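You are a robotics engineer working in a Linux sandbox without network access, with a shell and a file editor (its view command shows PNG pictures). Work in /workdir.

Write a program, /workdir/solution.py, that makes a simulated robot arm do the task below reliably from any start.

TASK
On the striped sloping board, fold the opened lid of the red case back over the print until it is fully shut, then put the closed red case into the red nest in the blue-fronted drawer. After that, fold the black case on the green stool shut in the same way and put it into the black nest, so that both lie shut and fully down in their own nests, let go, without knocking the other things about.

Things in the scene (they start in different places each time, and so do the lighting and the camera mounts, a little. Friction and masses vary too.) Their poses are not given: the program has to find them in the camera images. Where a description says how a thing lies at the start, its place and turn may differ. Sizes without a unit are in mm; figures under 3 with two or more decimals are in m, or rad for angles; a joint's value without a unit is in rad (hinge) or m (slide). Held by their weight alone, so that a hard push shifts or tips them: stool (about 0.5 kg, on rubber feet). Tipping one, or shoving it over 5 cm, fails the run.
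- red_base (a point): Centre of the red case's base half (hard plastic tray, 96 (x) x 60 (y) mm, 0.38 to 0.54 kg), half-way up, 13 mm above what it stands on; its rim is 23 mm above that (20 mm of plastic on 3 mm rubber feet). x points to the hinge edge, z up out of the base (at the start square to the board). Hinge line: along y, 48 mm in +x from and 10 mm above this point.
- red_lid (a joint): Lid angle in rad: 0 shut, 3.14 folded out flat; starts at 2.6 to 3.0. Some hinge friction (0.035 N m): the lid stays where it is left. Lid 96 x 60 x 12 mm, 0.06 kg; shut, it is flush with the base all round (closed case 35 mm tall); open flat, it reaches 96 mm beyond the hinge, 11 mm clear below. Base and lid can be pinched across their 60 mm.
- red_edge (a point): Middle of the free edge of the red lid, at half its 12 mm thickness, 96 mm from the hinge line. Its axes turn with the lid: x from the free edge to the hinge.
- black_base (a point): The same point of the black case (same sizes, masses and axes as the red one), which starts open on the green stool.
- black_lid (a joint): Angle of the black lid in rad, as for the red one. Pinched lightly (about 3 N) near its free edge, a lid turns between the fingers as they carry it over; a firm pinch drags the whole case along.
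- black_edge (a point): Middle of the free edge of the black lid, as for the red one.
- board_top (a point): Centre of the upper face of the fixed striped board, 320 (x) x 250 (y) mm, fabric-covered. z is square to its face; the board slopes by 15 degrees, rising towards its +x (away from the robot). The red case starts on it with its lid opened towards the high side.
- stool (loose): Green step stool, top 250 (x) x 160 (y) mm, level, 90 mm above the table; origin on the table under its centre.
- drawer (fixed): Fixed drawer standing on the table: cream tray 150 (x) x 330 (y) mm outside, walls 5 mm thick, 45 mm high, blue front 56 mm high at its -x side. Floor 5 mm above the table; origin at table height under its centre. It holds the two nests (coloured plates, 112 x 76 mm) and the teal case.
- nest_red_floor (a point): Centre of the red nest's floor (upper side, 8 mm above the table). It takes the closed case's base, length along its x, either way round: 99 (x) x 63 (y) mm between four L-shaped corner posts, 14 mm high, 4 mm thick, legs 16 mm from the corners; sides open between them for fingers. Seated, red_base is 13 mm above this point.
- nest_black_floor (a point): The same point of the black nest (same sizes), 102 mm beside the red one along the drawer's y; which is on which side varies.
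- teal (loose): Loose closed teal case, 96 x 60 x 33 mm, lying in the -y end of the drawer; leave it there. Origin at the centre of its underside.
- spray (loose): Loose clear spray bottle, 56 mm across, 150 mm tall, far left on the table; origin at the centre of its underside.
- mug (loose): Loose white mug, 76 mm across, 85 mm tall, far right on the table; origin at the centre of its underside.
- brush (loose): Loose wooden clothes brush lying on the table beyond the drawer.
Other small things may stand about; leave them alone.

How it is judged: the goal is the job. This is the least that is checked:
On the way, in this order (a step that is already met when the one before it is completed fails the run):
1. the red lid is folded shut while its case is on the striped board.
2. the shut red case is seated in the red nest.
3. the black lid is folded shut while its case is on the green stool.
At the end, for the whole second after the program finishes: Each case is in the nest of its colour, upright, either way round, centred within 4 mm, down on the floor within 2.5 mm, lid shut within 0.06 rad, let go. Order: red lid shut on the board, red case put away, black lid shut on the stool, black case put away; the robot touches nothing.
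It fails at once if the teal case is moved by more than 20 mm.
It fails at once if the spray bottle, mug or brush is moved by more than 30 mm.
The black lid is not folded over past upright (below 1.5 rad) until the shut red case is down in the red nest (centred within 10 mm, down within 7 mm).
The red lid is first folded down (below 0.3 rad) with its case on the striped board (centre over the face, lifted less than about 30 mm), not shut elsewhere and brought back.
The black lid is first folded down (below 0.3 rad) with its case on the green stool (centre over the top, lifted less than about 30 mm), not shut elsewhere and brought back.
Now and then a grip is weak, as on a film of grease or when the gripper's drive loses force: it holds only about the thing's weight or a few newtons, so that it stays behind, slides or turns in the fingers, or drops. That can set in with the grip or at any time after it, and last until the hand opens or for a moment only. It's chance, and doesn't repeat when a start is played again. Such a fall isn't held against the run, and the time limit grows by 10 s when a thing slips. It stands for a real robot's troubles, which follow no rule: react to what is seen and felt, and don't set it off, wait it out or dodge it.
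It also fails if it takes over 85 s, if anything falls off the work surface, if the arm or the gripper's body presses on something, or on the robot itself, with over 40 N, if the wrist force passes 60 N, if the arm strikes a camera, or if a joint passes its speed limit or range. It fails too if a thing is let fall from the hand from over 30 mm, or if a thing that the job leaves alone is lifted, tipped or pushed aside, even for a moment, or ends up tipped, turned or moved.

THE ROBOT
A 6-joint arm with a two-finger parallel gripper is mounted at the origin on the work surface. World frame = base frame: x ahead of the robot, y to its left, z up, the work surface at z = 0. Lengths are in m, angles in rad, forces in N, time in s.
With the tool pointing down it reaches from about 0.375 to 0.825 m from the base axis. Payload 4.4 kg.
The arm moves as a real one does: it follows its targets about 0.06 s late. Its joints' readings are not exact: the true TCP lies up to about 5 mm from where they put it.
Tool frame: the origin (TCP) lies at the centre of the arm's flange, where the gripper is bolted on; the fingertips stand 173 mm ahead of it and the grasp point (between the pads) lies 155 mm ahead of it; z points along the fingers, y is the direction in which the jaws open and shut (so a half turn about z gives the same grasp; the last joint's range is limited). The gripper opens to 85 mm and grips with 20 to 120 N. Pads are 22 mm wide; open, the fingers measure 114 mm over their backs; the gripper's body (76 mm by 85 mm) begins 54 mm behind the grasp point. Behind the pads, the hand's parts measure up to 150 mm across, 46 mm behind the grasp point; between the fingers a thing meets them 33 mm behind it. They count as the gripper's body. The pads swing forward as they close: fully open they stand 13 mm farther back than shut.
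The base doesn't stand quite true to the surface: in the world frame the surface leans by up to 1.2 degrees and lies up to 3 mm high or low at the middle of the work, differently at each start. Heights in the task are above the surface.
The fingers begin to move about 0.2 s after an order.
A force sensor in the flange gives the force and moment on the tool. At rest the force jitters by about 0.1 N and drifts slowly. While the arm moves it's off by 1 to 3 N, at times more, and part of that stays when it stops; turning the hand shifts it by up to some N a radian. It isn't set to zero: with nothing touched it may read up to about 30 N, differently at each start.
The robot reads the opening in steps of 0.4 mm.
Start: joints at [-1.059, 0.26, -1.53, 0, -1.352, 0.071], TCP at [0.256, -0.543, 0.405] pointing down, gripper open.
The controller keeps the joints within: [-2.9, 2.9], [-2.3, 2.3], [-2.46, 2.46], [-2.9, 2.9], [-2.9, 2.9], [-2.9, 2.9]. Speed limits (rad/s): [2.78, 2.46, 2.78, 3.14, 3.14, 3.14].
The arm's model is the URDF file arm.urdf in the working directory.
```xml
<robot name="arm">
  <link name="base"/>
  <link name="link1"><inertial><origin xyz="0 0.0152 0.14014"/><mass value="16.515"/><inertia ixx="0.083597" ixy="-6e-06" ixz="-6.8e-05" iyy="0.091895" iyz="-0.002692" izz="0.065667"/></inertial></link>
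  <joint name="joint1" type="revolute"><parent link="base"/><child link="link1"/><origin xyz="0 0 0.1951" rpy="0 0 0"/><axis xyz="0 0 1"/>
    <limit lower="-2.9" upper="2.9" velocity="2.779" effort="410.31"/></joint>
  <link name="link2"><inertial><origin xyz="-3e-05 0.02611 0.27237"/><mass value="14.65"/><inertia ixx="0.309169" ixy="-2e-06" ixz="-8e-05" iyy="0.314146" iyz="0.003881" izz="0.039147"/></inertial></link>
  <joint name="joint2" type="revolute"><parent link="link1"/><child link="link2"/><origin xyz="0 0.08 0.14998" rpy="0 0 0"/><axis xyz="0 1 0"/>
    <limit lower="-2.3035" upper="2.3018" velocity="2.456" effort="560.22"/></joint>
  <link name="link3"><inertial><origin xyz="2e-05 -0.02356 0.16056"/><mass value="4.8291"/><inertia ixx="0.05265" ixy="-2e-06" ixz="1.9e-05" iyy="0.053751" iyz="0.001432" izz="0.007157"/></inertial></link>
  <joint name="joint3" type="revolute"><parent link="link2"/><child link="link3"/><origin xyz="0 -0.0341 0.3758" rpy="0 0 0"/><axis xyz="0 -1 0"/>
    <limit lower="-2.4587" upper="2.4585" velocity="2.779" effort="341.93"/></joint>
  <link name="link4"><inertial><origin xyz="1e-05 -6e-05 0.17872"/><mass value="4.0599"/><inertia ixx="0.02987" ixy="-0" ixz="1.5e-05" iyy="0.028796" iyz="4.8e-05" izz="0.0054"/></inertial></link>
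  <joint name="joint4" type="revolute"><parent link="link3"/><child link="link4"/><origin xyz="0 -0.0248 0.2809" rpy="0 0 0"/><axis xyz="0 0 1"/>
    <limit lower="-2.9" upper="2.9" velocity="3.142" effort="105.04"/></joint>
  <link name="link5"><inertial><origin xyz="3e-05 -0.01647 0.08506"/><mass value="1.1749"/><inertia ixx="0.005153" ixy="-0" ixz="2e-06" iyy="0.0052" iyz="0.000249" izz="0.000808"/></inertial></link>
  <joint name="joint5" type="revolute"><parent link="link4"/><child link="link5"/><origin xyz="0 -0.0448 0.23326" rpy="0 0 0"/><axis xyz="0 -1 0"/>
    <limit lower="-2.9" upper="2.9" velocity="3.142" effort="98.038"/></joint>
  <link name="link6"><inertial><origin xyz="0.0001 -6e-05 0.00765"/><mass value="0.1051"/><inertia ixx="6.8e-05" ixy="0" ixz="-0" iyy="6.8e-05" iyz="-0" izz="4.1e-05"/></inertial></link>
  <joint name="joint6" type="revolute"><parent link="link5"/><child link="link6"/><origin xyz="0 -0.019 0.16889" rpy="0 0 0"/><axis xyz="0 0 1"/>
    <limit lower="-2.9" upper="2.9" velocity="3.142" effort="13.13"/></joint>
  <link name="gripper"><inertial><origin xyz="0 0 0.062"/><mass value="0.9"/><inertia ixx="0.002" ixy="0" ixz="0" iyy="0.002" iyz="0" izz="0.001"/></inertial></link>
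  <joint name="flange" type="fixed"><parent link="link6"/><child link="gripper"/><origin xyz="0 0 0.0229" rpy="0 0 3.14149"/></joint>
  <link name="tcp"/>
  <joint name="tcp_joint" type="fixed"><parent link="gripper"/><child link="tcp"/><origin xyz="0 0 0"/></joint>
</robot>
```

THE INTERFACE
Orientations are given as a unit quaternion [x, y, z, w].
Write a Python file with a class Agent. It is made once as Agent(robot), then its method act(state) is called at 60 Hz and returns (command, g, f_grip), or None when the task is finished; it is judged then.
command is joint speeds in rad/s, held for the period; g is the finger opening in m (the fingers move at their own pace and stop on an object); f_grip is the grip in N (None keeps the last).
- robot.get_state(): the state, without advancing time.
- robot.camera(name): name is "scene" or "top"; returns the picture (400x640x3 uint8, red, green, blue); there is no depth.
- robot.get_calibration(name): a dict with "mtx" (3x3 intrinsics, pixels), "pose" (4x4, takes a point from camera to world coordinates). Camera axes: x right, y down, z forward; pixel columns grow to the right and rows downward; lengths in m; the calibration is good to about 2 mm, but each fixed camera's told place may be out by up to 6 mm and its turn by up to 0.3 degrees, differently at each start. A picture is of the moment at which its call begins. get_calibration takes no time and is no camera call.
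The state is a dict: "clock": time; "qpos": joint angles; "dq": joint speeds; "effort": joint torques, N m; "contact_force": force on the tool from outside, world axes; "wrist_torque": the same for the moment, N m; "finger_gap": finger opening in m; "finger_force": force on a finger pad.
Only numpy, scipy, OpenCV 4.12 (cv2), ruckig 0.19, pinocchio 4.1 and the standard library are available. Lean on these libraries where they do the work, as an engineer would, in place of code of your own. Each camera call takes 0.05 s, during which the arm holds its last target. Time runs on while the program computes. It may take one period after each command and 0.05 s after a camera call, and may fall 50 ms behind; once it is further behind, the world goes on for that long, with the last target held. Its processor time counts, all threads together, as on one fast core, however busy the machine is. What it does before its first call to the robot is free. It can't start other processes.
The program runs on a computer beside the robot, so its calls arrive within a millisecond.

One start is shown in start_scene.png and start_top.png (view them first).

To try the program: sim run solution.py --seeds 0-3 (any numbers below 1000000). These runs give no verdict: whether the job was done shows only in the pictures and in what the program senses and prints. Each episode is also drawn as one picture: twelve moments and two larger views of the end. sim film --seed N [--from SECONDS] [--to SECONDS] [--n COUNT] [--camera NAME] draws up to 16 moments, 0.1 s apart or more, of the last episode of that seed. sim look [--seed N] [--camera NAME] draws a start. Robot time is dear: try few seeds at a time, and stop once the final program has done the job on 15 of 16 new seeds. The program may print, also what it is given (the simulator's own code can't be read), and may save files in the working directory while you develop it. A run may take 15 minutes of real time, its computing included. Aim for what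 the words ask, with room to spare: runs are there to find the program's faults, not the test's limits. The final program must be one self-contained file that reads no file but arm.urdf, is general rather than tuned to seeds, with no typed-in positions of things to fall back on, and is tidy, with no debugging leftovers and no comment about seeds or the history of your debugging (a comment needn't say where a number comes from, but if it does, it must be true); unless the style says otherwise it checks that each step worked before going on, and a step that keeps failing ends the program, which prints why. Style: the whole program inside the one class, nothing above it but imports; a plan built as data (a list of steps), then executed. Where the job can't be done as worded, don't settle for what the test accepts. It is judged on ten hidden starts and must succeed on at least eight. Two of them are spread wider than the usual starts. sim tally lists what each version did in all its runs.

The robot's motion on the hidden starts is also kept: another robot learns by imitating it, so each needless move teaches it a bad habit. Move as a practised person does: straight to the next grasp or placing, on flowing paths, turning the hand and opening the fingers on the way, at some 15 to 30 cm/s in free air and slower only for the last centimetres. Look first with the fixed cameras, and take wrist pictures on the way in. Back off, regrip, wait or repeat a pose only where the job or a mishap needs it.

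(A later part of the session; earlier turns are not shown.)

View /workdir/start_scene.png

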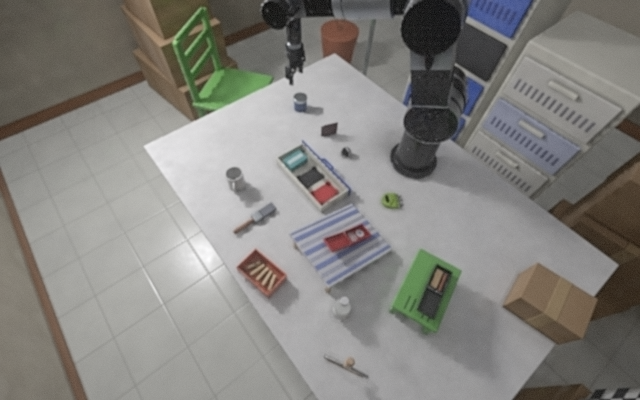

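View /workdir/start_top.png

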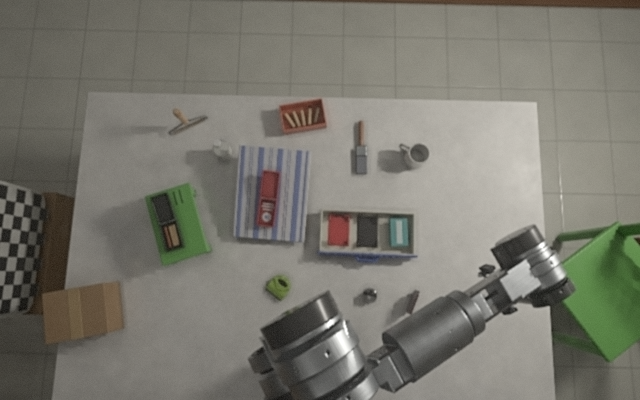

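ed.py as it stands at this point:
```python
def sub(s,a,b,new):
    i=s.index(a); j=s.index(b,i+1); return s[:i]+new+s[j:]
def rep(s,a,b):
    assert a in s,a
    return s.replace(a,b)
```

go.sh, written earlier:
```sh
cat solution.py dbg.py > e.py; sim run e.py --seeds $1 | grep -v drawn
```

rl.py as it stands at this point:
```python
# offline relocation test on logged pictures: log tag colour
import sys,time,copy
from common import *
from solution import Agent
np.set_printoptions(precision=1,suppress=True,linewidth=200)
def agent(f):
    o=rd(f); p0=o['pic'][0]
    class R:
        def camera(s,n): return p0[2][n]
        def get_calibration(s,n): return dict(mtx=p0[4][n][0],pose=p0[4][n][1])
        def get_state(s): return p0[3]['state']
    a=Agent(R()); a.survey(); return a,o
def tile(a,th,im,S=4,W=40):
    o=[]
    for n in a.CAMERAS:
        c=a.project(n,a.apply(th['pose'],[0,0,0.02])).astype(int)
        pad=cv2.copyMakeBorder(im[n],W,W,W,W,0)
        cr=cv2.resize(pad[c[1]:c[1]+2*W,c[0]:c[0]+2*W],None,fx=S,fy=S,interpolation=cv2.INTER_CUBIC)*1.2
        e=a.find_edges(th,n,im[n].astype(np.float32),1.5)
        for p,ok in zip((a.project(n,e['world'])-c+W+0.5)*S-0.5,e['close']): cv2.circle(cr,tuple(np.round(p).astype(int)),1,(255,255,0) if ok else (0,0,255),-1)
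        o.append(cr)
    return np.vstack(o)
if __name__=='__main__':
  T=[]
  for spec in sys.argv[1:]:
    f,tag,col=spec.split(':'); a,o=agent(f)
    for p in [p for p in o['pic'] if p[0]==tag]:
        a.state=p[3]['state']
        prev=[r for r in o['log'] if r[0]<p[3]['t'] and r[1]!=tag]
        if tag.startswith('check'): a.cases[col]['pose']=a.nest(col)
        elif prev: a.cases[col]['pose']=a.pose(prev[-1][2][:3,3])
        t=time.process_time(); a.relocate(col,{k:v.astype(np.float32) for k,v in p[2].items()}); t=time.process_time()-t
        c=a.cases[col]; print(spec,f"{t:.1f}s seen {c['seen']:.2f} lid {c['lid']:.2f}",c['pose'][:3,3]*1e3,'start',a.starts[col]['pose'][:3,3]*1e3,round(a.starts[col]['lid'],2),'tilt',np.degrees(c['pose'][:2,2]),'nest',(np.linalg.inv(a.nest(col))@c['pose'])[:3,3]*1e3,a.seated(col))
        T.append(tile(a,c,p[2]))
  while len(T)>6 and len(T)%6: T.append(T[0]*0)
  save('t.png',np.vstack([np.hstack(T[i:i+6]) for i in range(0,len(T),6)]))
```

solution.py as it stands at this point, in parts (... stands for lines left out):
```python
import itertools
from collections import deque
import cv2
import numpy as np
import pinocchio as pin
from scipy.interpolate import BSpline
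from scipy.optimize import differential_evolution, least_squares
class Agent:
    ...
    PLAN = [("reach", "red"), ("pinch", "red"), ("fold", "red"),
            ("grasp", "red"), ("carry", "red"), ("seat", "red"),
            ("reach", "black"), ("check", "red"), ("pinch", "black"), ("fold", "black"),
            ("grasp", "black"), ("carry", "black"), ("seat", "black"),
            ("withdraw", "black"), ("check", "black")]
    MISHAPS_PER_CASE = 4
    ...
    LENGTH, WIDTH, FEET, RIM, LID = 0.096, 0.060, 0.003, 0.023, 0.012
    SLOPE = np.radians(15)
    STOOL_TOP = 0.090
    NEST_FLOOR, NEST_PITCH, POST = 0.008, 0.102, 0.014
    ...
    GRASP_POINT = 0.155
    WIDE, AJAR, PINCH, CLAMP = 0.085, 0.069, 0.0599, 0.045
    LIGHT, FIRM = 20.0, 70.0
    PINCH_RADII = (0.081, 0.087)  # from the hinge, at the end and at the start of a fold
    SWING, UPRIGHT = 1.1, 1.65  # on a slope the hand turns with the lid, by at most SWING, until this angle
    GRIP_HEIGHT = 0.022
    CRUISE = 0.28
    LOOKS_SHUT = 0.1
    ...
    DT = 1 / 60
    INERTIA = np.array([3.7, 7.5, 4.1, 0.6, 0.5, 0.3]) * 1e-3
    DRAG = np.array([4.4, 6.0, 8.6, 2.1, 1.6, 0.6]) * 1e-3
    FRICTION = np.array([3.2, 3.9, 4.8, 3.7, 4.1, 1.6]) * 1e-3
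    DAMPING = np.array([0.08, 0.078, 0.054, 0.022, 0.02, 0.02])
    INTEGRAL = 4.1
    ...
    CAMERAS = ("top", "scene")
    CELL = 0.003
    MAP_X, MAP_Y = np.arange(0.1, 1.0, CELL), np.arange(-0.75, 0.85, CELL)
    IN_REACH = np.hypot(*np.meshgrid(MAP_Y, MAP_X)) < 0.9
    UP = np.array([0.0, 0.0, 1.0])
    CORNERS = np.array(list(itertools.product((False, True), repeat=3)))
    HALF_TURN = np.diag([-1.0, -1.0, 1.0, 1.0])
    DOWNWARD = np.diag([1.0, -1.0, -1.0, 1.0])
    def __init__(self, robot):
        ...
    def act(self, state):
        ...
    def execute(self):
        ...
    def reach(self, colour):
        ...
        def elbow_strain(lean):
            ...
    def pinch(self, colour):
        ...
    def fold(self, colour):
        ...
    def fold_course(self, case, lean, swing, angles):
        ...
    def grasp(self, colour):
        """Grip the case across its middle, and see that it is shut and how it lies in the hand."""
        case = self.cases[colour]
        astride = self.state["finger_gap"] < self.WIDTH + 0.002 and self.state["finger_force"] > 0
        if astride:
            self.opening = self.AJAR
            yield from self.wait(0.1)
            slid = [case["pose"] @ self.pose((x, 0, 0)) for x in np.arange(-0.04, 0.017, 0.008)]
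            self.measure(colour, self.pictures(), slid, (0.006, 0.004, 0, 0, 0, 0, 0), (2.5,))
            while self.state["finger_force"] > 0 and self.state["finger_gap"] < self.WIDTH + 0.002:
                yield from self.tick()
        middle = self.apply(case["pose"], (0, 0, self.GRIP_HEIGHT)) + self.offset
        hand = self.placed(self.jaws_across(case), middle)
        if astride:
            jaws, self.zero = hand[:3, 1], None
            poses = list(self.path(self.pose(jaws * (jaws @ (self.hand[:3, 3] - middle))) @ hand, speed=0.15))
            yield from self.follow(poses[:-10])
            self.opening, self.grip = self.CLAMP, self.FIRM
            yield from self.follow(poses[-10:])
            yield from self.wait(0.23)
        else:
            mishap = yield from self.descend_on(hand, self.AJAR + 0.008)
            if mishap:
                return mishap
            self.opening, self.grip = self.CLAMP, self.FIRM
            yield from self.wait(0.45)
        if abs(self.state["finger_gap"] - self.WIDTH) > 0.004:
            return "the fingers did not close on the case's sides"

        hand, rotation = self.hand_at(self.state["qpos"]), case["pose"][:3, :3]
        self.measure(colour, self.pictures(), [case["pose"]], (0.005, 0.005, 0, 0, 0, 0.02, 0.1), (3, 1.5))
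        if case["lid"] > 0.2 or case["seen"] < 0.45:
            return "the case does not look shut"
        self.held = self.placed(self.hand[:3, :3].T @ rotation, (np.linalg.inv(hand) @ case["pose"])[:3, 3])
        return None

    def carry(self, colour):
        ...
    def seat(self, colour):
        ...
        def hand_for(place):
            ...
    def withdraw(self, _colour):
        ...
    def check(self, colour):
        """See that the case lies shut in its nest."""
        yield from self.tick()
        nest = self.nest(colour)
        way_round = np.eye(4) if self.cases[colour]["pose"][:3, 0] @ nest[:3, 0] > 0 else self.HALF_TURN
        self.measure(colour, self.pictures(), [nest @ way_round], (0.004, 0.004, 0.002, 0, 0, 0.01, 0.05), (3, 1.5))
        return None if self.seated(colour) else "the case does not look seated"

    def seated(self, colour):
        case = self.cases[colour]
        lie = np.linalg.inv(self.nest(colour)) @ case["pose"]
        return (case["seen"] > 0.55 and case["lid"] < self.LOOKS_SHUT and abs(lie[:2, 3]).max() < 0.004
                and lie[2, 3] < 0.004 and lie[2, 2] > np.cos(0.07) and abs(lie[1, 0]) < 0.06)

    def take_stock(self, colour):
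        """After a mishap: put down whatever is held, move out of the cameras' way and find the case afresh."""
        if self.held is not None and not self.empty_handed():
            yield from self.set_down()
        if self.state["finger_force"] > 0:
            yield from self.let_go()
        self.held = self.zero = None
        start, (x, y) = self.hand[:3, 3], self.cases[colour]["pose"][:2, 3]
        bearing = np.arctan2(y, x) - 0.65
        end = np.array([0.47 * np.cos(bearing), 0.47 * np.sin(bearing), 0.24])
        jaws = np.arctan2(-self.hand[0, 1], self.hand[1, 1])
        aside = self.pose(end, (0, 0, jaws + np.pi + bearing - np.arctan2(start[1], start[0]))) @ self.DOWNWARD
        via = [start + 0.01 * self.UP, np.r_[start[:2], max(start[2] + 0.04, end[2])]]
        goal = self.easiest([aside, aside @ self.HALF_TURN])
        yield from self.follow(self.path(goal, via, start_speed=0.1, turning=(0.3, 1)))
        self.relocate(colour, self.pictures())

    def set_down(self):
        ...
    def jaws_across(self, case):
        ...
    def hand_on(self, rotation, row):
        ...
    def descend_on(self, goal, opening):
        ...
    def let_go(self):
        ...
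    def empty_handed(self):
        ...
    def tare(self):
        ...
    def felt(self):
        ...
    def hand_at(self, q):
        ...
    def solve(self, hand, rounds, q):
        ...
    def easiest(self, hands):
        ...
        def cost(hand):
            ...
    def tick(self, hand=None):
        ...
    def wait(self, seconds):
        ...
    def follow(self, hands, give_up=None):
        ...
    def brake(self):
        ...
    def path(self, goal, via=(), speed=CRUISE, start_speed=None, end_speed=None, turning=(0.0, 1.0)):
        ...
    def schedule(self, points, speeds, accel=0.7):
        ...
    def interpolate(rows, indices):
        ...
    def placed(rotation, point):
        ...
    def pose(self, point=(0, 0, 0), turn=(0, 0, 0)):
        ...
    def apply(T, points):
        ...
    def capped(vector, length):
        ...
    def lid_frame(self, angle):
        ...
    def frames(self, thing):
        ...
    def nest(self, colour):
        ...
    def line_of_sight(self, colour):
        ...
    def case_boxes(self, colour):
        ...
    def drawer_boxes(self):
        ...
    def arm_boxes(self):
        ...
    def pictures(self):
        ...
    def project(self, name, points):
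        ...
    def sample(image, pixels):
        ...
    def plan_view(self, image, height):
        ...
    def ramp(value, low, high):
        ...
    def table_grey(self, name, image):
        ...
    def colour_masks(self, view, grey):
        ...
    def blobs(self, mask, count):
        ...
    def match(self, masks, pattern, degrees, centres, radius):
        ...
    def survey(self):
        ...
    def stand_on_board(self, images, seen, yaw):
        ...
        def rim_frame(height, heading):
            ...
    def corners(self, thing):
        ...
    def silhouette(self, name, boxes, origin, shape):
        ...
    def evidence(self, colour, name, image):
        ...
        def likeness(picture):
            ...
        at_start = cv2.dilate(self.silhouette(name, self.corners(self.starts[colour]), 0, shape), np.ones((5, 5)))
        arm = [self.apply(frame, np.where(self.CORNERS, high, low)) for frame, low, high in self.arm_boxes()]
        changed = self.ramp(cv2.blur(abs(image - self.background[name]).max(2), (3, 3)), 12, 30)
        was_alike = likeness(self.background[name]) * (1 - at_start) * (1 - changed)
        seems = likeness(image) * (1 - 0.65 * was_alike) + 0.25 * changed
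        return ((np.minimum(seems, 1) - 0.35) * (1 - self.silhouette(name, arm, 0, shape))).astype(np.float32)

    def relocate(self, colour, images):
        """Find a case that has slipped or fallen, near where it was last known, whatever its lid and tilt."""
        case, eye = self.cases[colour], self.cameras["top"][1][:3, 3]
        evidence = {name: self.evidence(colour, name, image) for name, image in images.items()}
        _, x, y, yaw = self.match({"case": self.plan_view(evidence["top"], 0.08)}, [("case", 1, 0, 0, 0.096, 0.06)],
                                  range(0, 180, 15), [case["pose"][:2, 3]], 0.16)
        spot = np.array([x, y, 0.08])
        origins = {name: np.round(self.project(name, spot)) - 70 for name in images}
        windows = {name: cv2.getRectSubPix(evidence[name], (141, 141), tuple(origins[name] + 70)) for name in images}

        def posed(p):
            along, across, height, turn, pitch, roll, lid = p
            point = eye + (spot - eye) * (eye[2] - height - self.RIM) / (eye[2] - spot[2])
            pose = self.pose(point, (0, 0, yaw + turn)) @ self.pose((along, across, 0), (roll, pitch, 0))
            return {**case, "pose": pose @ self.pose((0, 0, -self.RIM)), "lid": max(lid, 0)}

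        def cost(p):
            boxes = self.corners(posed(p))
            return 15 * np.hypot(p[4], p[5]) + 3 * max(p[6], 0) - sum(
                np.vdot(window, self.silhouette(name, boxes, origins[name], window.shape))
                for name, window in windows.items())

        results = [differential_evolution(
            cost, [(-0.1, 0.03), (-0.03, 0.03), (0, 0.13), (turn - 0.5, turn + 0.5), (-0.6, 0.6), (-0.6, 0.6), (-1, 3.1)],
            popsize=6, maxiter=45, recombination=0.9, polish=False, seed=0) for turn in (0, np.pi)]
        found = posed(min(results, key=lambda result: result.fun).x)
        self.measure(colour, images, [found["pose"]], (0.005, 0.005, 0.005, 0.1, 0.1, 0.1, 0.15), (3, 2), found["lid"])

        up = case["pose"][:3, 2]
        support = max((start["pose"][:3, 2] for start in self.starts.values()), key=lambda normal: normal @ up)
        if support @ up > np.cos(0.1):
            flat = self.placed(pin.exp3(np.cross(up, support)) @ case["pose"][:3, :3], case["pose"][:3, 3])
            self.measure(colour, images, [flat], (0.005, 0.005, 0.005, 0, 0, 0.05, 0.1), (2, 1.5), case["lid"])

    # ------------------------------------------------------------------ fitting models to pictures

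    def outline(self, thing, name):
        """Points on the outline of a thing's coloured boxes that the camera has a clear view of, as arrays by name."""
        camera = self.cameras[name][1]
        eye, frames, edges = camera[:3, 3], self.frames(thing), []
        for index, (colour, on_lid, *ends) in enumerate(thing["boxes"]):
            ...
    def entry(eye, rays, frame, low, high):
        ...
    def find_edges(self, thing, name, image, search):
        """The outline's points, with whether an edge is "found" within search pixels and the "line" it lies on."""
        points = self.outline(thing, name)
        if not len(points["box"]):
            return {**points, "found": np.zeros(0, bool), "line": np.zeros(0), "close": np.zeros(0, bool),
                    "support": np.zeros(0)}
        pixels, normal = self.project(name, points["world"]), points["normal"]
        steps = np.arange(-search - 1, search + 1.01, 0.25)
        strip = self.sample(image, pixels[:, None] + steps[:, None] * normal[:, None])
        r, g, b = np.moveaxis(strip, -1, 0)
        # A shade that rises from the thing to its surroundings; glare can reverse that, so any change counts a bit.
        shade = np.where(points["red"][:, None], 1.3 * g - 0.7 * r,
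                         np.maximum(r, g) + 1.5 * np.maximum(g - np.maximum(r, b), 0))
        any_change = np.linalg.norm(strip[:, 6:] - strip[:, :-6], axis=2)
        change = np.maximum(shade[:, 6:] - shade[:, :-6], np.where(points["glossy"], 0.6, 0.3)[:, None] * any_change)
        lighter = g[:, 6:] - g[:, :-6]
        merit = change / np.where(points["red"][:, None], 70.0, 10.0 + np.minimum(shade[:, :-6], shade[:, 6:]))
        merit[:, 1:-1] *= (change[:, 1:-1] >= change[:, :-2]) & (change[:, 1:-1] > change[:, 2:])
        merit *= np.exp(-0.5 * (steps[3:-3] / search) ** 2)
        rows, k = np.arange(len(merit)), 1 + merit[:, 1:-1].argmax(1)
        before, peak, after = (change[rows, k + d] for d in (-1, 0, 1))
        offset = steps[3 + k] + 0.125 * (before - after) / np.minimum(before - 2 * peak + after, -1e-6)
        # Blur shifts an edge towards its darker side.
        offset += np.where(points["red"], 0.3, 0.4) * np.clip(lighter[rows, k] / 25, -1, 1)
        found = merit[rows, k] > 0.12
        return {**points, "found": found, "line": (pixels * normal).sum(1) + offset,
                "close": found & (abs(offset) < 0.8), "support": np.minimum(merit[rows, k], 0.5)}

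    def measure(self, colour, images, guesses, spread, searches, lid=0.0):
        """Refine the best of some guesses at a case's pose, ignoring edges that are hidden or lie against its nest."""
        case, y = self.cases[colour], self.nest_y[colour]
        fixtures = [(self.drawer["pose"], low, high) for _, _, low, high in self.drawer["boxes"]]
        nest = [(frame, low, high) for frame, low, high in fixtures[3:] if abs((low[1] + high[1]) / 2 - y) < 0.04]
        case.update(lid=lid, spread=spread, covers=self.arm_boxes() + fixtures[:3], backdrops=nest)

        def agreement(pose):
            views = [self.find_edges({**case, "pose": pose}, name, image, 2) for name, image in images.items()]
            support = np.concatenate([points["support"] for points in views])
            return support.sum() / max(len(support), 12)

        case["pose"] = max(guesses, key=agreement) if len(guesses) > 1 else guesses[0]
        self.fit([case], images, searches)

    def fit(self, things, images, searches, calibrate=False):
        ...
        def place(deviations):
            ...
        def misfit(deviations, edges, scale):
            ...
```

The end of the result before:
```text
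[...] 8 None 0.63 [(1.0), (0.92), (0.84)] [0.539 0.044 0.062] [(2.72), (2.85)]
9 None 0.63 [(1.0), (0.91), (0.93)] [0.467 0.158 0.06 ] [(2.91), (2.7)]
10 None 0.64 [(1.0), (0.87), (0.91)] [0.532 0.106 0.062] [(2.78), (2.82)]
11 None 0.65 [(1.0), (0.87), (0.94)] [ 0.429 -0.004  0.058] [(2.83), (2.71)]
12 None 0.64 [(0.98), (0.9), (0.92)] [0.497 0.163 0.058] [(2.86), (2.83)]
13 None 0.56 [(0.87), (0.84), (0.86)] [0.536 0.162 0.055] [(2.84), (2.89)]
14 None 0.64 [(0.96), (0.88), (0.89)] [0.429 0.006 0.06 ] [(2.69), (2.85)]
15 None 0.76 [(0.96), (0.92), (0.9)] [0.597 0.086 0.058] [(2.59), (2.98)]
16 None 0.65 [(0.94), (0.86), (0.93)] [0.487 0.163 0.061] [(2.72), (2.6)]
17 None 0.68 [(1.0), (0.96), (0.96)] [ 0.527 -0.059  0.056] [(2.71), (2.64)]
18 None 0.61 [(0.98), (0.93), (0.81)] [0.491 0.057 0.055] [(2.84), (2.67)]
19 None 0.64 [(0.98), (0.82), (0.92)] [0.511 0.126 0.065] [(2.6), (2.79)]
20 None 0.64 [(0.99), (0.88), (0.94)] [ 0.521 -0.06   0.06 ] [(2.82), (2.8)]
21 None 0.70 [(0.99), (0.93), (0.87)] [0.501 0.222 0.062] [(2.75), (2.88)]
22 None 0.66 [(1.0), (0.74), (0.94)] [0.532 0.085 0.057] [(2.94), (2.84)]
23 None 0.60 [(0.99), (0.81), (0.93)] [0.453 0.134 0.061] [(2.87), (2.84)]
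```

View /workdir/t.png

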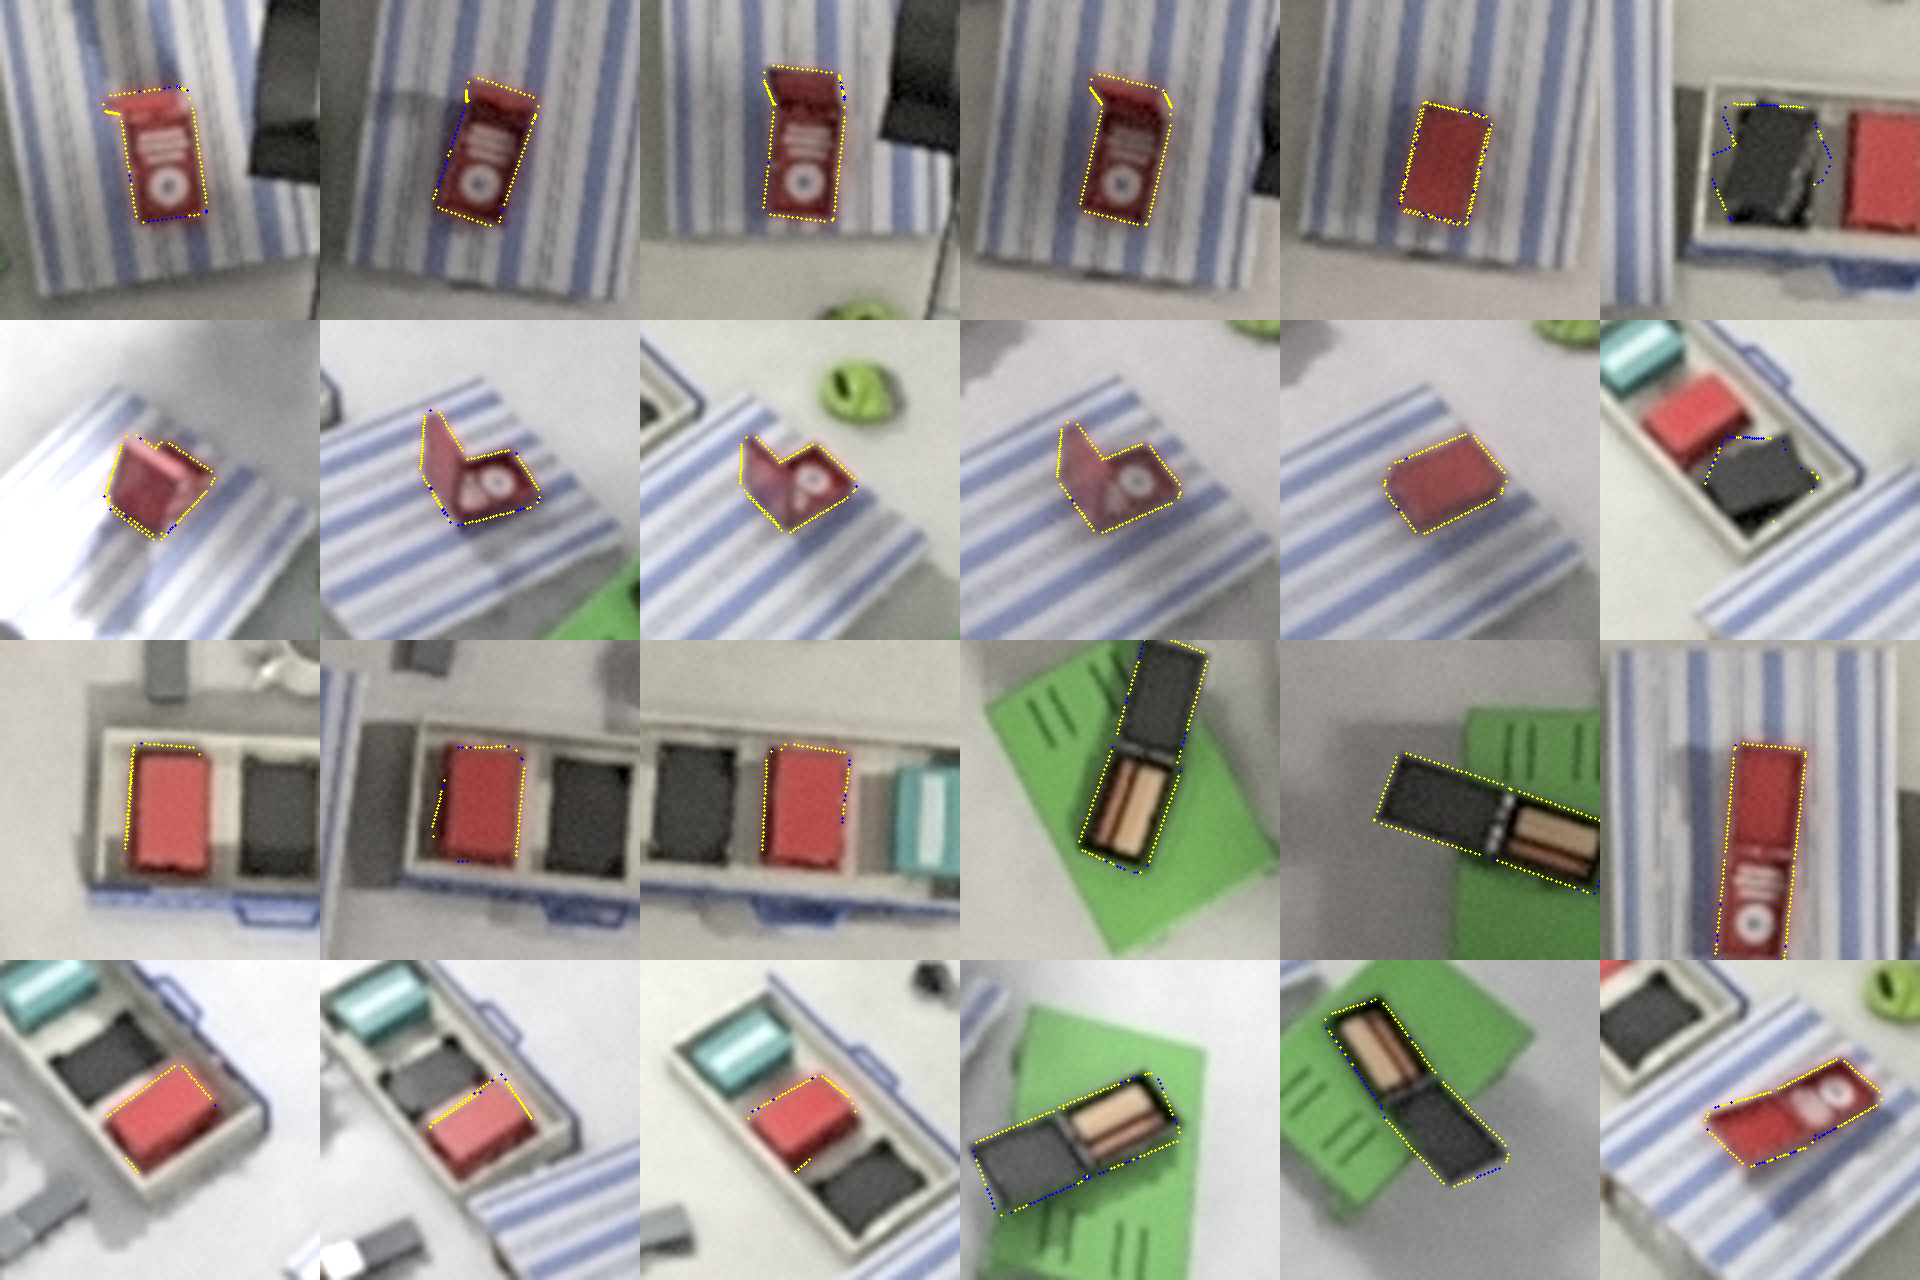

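```bash
cd /workdir; python3 - <<'E'
from ed import *
s=open('solution.py').read()
s=sub(s,"        # A shade that rises","        merit[:, 1:-1] *=",'''        # A shade that rises from the thing to its surroundings. Lightness helps on red only away from its shadow.
        aloft, red = thing.get("aloft", False), points["red"][:, None]
        shade = np.where(red, 1.3 * g - 0.7 * r if aloft else g - r,
                         np.maximum(r, g) + 1.5 * np.maximum(g - np.maximum(r, b), 0))
        # Glare can reverse that rise, so there any change of colour counts.
        glare = np.where(points["glossy"], 0.6, 0.3 * aloft)[:, None]
        change = np.maximum(shade[:, 6:] - shade[:, :-6], glare * np.linalg.norm(strip[:, 6:] - strip[:, :-6], axis=2))
        lighter = g[:, 6:] - g[:, :-6]
        merit = change / np.where(red, 60.0, 10.0 + np.minimum(shade[:, :-6], shade[:, 6:]))
''')
s=rep(s,'''np.where(points["red"], 0.3, 0.4) * np.clip''','''np.where(points["red"], 0.3 if aloft else 0.1, 0.45) * np.clip''')
s=rep(s,"case.update(lid=lid, spread=spread, covers=self.arm_boxes() + fixtures[:3], backdrops=nest)","case.update(lid=lid, spread=spread, aloft=self.held is not None,\n                    covers=self.arm_boxes() + fixtures[:3], backdrops=nest)")
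s=sub(s,"        def posed(p):","    # ------------------------------------------------------------------ fitting models",'''        def lying(plane, along, across, turn, lid, rise=0.0, pitch=0.0, roll=0.0):
            start, sight = self.apply(np.linalg.inv(plane), [eye, spot])
            point = start + (sight - start) * (start[2] - rise - self.RIM) / (start[2] - sight[2])
            heading = yaw + turn - np.arctan2(plane[1, 0], plane[0, 0])
            rim = plane @ self.pose(point, (0, 0, heading)) @ self.pose((along, across, 0), (roll, pitch, 0))
            return {**case, "pose": rim @ self.pose((0, 0, -self.RIM)), "lid": max(lid, 0)}

        def cost(p, plane):
            thing = lying(plane, *p)
            boxes = self.corners(thing)
            cover = sum(np.vdot(window, self.silhouette(name, boxes, origins[name], window.shape))
                        for name, window in windows.items())
            return -cover * (1 - 0.04 * (thing["lid"] > 0) - 0.05 * (len(p) > 4))

        floor = self.table @ self.pose((0, 0, 0.003))
        options = []
        for turn in (0, np.pi):
            flat = [(-0.1, 0.03), (-0.03, 0.03), (turn - 0.5, turn + 0.5), (-2, 3.1)]
            askew = flat + [(0, 0.12), (-0.7, 0.7), (-0.7, 0.7)]
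            for plane, bounds in [(floor, flat), (floor, askew)] + [(c["pose"], flat) for c in self.starts.values()]:
                best = differential_evolution(cost, bounds, (plane,), popsize=6, maxiter=7 * len(bounds),
                                              recombination=0.9, polish=False, seed=0)
                options.append((best.fun, lying(plane, *best.x), bounds is askew))
        _, found, tilted = min(options, key=lambda option: option[0])
        spread = (0.005, 0.005, 0.003, 0.08 * tilted, 0.08 * tilted, 0.08, 0.15 if found["lid"] else 0.04)
        self.measure(colour, images, [found["pose"]], spread, (3, 2, 1.5), found["lid"])

''')
s=rep(s,'''        self.relocate(colour, self.pictures())
''','''        images, last_known = self.pictures(), self.cases[colour]["pose"]
        if np.linalg.norm((last_known - self.nest(colour))[:2, 3]) > 0.1 or not self.look_in_nest(colour, images):
            self.relocate(colour, images, last_known[:2, 3])
''')
s=rep(s,'''def relocate(self, colour, images):
        """Find a case that has slipped or fallen, near where it was last known, whatever its lid and tilt."""''','''def relocate(self, colour, images, near):
        """Find a case that has slipped or fallen by its silhouettes: flat on the table, board or stool, or askew."""''')
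s=rep(s,'''[case["pose"][:2, 3]], 0.16)''','''[near], 0.16)''')
s=sub(s,"        yield from self.tick()\n        nest = self.nest(colour)","    def seated",'''        yield from self.tick()
        return None if self.look_in_nest(colour, self.pictures()) else "the case does not look seated"

    def look_in_nest(self, colour, images):
        nest = self.nest(colour)
        way_round = np.eye(4) if self.cases[colour]["pose"][:3, 0] @ nest[:3, 0] > 0 else self.HALF_TURN
        self.measure(colour, images, [nest @ way_round], (0.004, 0.004, 0.003, 0, 0, 0.01, 0.05), (3, 1.5))
        return self.seated(colour)

''')
open('solution.py','w').write(s)
s=open('rl.py').read()
s=s.replace("for k,v in p[2].items()}); t=","for k,v in p[2].items()},a.cases[col]['pose'][:2,3]); t=")
open('rl.py','w').write(s)
E
OMP_NUM_THREADS=1 python3 rl.py 766307:take_stockr:red 655545:take_stockr:red 632947:take_stockr:red 175129:take_stockr:red 145639:take_stockr:red 377776:take_stockb:black 753170:checkr:red 963946:checkr:red 377776:checkr:red 753170::black 963946::black 377776::red; sh go.sh 3-8
```

```text
766307:take_stockr:red 0.6s seen 0.91 lid 1.79 [435.  164.3  62.1] start [440.5 164.8  63.3] 2.81 tilt [-14.7  -2.2] nest [-195.8  316.7   54.3] False
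655545:take_stockr:red 0.8s seen 0.98 lid 1.82 [483.4  13.4  61.8] start [489.9  12.4  64.2] 2.74 tilt [-16.1   1.2] nest [-116.3  266.8   55.3] False
632947:take_stockr:red 0.8s seen 0.97 lid 1.96 [404.8 144.5  47.9] start [435.  141.6  56.4] 2.87 tilt [-15.2  -0. ] nest [-76.2 312.7  43. ] False
175129:take_stockr:red 1.0s seen 0.66 lid 0.05 [543.3 157.1  66.1] start [547.9 152.   62.8] 2.72 tilt [-29.8  -2. ] nest [ 39.  438.   59.1] False
145639:take_stockr:red 0.5s seen 0.96 lid -0.03 [520.1 159.7  57.8] start [547.9 152.   62.8] 2.72 tilt [-14.8   2. ] nest [ 15.9 441.5  50.9] False
377776:take_stockb:black 0.8s seen 0.44 lid 0.87 [465.8 -66.5   6.7] start [406.3 435.   85.6] 2.9 tilt [16.4 14.6] nest [-7.7  2.3  0.4] False
753170:checkr:red 0.7s seen 0.98 lid 0.02 [ 608.  -163.5    6.6] start [440.5 164.8  63.3] 2.81 tilt [-0.  -0.2] nest [-0.9  1.3 -0.4] True
963946:checkr:red 0.9s seen 0.98 lid 0.03 [ 575.4 -263.     2. ] start [489.9  12.4  64.2] 2.74 tilt [-0.4 -0.8] nest [ 0.1 -1.  -1.1] False
377776:checkr:red 0.8s seen 0.98 lid 0.02 [ 472.6 -170.2    4.1] start [435.  141.6  56.4] 2.87 tilt [-0.4  0.3] nest [ 2.8  0.9 -2.6] True
753170::black 0.6s seen 0.82 lid 2.80 [398.9 426.3  90.4] start [398.8 426.3  90.5] 2.8 tilt [-0.  -0.2] nest [-249.6  677.7   81.8] False
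963946::black 0.7s seen 0.93 lid 2.78 [461.6 251.1  91.5] start [461.7 251.   91.8] 2.78 tilt [-0.4 -0.8] nest [-159.3  604.1   81.7] False
377776::red 0.8s seen 0.86 lid 2.92 [523.2 128.2  97.5] start [435.  141.6  56.4] 2.87 tilt [-28.   16.2] nest [ 43.1 300.6  91.7] False
seed 3: ran (33.68 s, 0.47 s of it while the program computed)
  peaks (forces smoothed over 0.04 s; joint_speed as a share of its limit): {'wrist_N': 17.94, 'joint_speed': 0.44}
  printed:
    logs/1799221805014818313.pkl
      [5.1-9.3] foldr pk 11 lean 0.77 offset [0. 0. 0.] ff [3.2 4.3 5.8] -> None
      [9.3-10.2] graspr pk 5 seen 0.89 lid -0.093 held [ 6.5  0.5 21.1] -> None
      [10.2-12.4] carryr pk 0 seen 0.86 lid 0.000 held [ 9.   1.3 20.5] -> None
      [12.4-15.6] seatr pk 10 end [-2.2 -1.   3.7] -> None
      [19.6-19.6] checkr pk 1 seen 1.00 lid -0.022 in nest [ 2.5 -0.4  0.1] tilt [-0.  0.] -> None
      [20.3-23.8] foldb pk 9 lean 0.00 offset [ 0.1 -1.2  0. ] ff [3.3 4.4 6.4] -> None
      [23.8-24.8] graspb pk 9 seen 0.95 lid -0.053 held [-1.2 -1.4 22.2] -> None
      [24.8-27.5] carryb pk 0 seen 0.66 lid 0.000 held [-2.4  2.2 22.1] -> None
      [27.5-31.2] seatb pk 13 end [-4.2 -2.4  1.6] -> None
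      [32.3-32.3] checkb pk 0 seen 1.00 lid -0.022 in nest [ 0.  -0.1  0.1] tilt [-0.  0.] -> None
    Both cases lie shut in their nests.
seed 4: ran (45.6 s, 2.1 s of it while the program computed)
  peaks (forces smoothed over 0.04 s; joint_speed as a share of its limit): {'wrist_N': 28.63, 'joint_speed': 0.48}
  printed:
    logs/1799221805120581051.pkl
      [5.3-9.7] foldr pk 10 lean 0.43 offset [-0.3 -1.1 -0. ] ff [3.3 3.9 7.4] -> None
      [9.7-10.7] graspr pk 9 seen 0.88 lid -0.043 held [ 8.3 -0.9 20.6] -> None
      [10.7-13.2] carryr pk 0 seen 0.80 lid 0.000 held [12.9 -4.  19.1] -> None
      [13.2-16.7] seatr pk 13 end [-0.3  1.7  2.3] -> None
      [21.2-21.2] checkr pk 1 seen 1.00 lid -0.036 in nest [-0.4 -1.9 -1.2] tilt [-0.  0.] -> None
      [22.0-25.3] foldb pk 16 lean 0.00 offset [ 0.9 -6.2 -0. ] ff [2.9 3.8 9.2] -> None
      [25.3-26.3] graspb pk 28 seen 0.78 lid -0.074 held [-0.2 -6.9 22. ] -> None
      [26.3-29.5] carryb pk 0 seen 0.74 lid 0.000 held [ 1.6 -3.5 20.1] -> None
      [29.5-33.1] seatb pk 26 end [ 1.5  0.2 -0.9] -> None
      [34.1-34.2] checkb pk 0 seen 0.85 lid 0.009 in nest [ 2.6 -6.9  2.5] tilt [-0.  0.] -> the case does not look seated
    34.2 s, check black: the case does not look seated
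      [34.2-36.5] take_stockb pk 0 seen 0.75 lid 0.368 in nest [-6.8  9.5 -3.6] tilt [ 10.9 -18.8] -> None
      [40.0-40.0] checkr pk 1 seen 1.00 lid 0.008 in nest [-1.3 -0.4  0.4] tilt [-0.  0.] -> None
      [40.0-41.4] pinchb pk 1  -> no lid between the fingers
    41.4 s, pinch black: no lid between the fingers
      [41.4-43.7] take_stockb pk 0 seen 0.62 lid 0.542 in nest [ 20.2 -27.3  16.9] tilt [-30.5  31.8] -> None
    Stopped: the black case is not to be seen lying upright.
seed 5: ran (62.31 s, 1.88 s of it while the program computed)
  peaks (forces smoothed over 0.04 s; joint_speed as a share of its limit): {'wrist_N': 41.59, 'joint_speed': 0.5}
  printed:
    logs/1799221805130689600.pkl
      [4.8-9.1] foldr pk 14 lean 0.61 offset [-0.4 -1.7 -0.1] ff [2.9 3.3 8.6] -> None
      [9.1-10.0] graspr pk 11 seen 0.98 lid -0.015 held [ 6.9 -0.8 21. ] -> None
      [10.0-12.3] carryr pk 0 seen 0.65 lid 0.000 held [ 5.7 -0.2 20.3] -> None
      [12.3-15.5] seatr pk 11 end [-1.3 -2.5  6.3] -> None
      [19.9-20.0] checkr pk 1 seen 0.84 lid -0.024 in nest [ 3.4 -1.4  5.5] tilt [-0.  0.] -> the case does not look seated
    20.0 s, check red: the case does not look seated
      [20.0-24.4] take_stockr pk 0 seen 0.81 lid 0.046 in nest [5.4 1.  1.3] tilt [-0.  0.] -> None
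      [24.4-28.8] graspr pk 42 seen 0.95 lid 0.026 held [ 0.8 -0.8 22.9] -> None
      [28.8-29.9] carryr pk 0 seen 0.75 lid 0.000 held [-1.5 -0.3 22.5] -> None
      [29.9-33.0] seatr pk 14 end [ 0.2 -0.9  2.7] -> None
      [37.4-37.4] checkr pk 1 seen 0.90 lid 0.011 in nest [-0.  -0.9  4. ] tilt [-0.  0.] -> the case does not look seated
    37.4 s, check red: the case does not look seated
      [37.4-41.8] take_stockr pk 0 seen 0.91 lid 0.038 in nest [ 1.6 -0.2  0.9] tilt [-0.  0.] -> None
      [47.1-47.1] checkr pk 1 seen 0.90 lid 0.010 in nest [ 0.3 -1.   3.8] tilt [-0.  0.] -> None
      [47.9-51.2] foldb pk 10 lean 0.00 offset [-0.2 -1.  -0.1] ff [3.9 5.1 7.6] -> None
      [51.2-52.2] graspb pk 10 seen 0.77 lid 0.038 held [-0.5 -0.3 22.5] -> None
      [52.2-55.6] carryb pk 0 seen 0.72 lid 0.000 held [-1.5  0.6 23.3] -> None
      [55.6-59.9] seatb pk 19 end [-0.8 -3.3 -6.6] -> None
      [60.9-60.9] checkb pk 0 seen 0.61 lid 0.014 in nest [ 0.7 -4.   1.3] tilt [-0.  0.] -> None
    Both cases lie shut in their nests.
seed 6: ran (33.88 s, 0.3 s of it while the program computed)
  peaks (forces smoothed over 0.04 s; joint_speed as a share of its limit): {'wrist_N': 22.57, 'joint_speed': 0.47}
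  printed:
    logs/1799221805122885604.pkl
      [5.1-9.6] foldr pk 9 lean 0.61 offset [-0.2 -1.7 -0. ] ff [2.9 3.1 5.3] -> None
      [9.6-10.6] graspr pk 6 seen 0.95 lid -0.003 held [ 4.1  0.4 21.4] -> None
      [10.6-12.8] carryr pk 0 seen 0.84 lid 0.000 held [ 7.7  0.9 20.2] -> None
      [12.8-15.8] seatr pk 14 end [-0.4  0.6  4.7] -> None
      [19.8-19.8] checkr pk 1 seen 1.00 lid 0.010 in nest [0.2 0.4 0.3] tilt [-0. -0.] -> None
      [20.5-23.8] foldb pk 13 lean 0.00 offset [ 0.5 -2.6 -0. ] ff [2.9 6.2 8.9] -> None
      [23.8-24.8] graspb pk 14 seen 0.79 lid 0.033 held [-3.6 -2.6 23.8] -> None
      [24.8-28.4] carryb pk 0 seen 0.72 lid 0.000 held [-0.5  2.1 22.8] -> None
      [28.4-31.4] seatb pk 16 end [-1.1 -1.6  6.1] -> None
      [32.5-32.5] checkb pk 0 seen 0.76 lid 0.022 in nest [-2.8  0.5  0.6] tilt [-0. -0.] -> None
    Both cases lie shut in their nests.
seed 7: stopped at 42.83 s: the force at the wrist passed 60 N (42.83 s, 1.62 s of it while the program computed)
  peaks (forces smoothed over 0.04 s; joint_speed as a share of its limit): {'wrist_N': 72.48, 'joint_speed': 0.47}
  printed:
    logs/1799221844239253118.pkl
      [4.8-9.3] foldr pk 19 lean 0.44 offset [-0.1 -1.7 -0. ] ff [ 5.8  6.8 10. ] -> None
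      [9.3-10.2] graspr pk 13 seen 0.86 lid -0.048 held [ 6.4 -1.3 20.9] -> None
      [10.2-12.5] carryr pk 0 seen 0.83 lid 0.000 held [ 9.8 -2.4 20.6] -> None
      [12.5-16.2] seatr pk 11 end [-1.3 -1.2 -0.1] -> None
      [20.3-20.3] checkr pk 1 seen 0.97 lid 0.048 in nest [ 0.8 -1.9  2.5] tilt [-0.  0.] -> None
      [21.0-23.9] foldb pk 25 lean 0.00 offset [ 1.7 -4.9 -0. ] ff [ 3.   5.1 12.3] -> the lid would not go down
    23.9 s, fold black: the lid would not go down
      [23.9-26.6] take_stockb pk 6 seen 0.68 lid 0.040 in nest [-124.8  559.1   93.5] tilt [ -7.2 -18.6] -> None
      [26.6-30.0] graspb pk 8 seen 0.79 lid 0.075 held [ 8.3 -3.9 22.2] -> None
      [30.0-33.0] carryb pk 0 seen 0.71 lid 0.000 held [ 7.4 -1.2 22.5] -> None
      [33.0-37.2] seatb pk 18 end [-8.1 -5.2  6.4] -> the case was not felt to reach the nest's floor
    37.2 s, seat black: the case was not felt to reach the nest's floor
      [37.2-39.7] take_stockb pk 0 seen 0.64 lid -0.001 in nest [-28.7 -10.6  -2.7] tilt [-0.  0.] -> None
seed 8: ran (42.78 s, 0.86 s of it while the program computed)
  peaks (forces smoothed over 0.04 s; joint_speed as a share of its limit): {'wrist_N': 22.82, 'joint_speed': 0.75}
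  printed:
    logs/1799221844228530262.pkl
      [4.9-7.1] foldr pk 10 lean 0.28 offset [0. 0. 0.] ff [0.  4.8 5.6] -> the lid slipped out of the pinch
    7.1 s, fold red: the lid slipped out of the pinch
      [7.1-9.4] take_stockr pk 0 seen 0.95 lid 2.692 in nest [143.  238.9  56.2] tilt [-14.8  -1. ] -> None
      [13.5-17.9] foldr pk 9 lean 0.42 offset [0. 0. 0.] ff [3.3 3.8 5.8] -> None
      [17.9-18.8] graspr pk 11 seen 0.88 lid -0.061 held [ 8.   2.6 20.3] -> None
      [18.8-20.8] carryr pk 0 seen 0.91 lid 0.000 held [10.9  2.  19.1] -> None
      [20.8-24.4] seatr pk 20 end [ 1.2 -2.6 -0.5] -> None
      [27.9-27.9] checkr pk 1 seen 0.96 lid 0.009 in nest [ 0.3 -2.  -1.4] tilt [-0. -0.] -> None
      [28.6-32.0] foldb pk 12 lean 0.00 offset [-2.3 -0.3 -0. ] ff [ 6.3  7.4 10.6] -> None
      [32.0-33.0] graspb pk 13 seen 0.71 lid 0.042 held [ 0.   2.  23.9] -> None
      [33.0-36.4] carryb pk 0 seen 0.70 lid 0.000 held [-1.7  2.9 23.2] -> None
      [36.4-40.3] seatb pk 11 end [-2.8 -2.9 -4. ] -> None
      [41.4-41.4] checkb pk 0 seen 0.88 lid 0.003 in nest [ 0.1 -0.1  0. ] tilt [-0. -0.] -> None
    Both cases lie shut in their nests.
6 run
```

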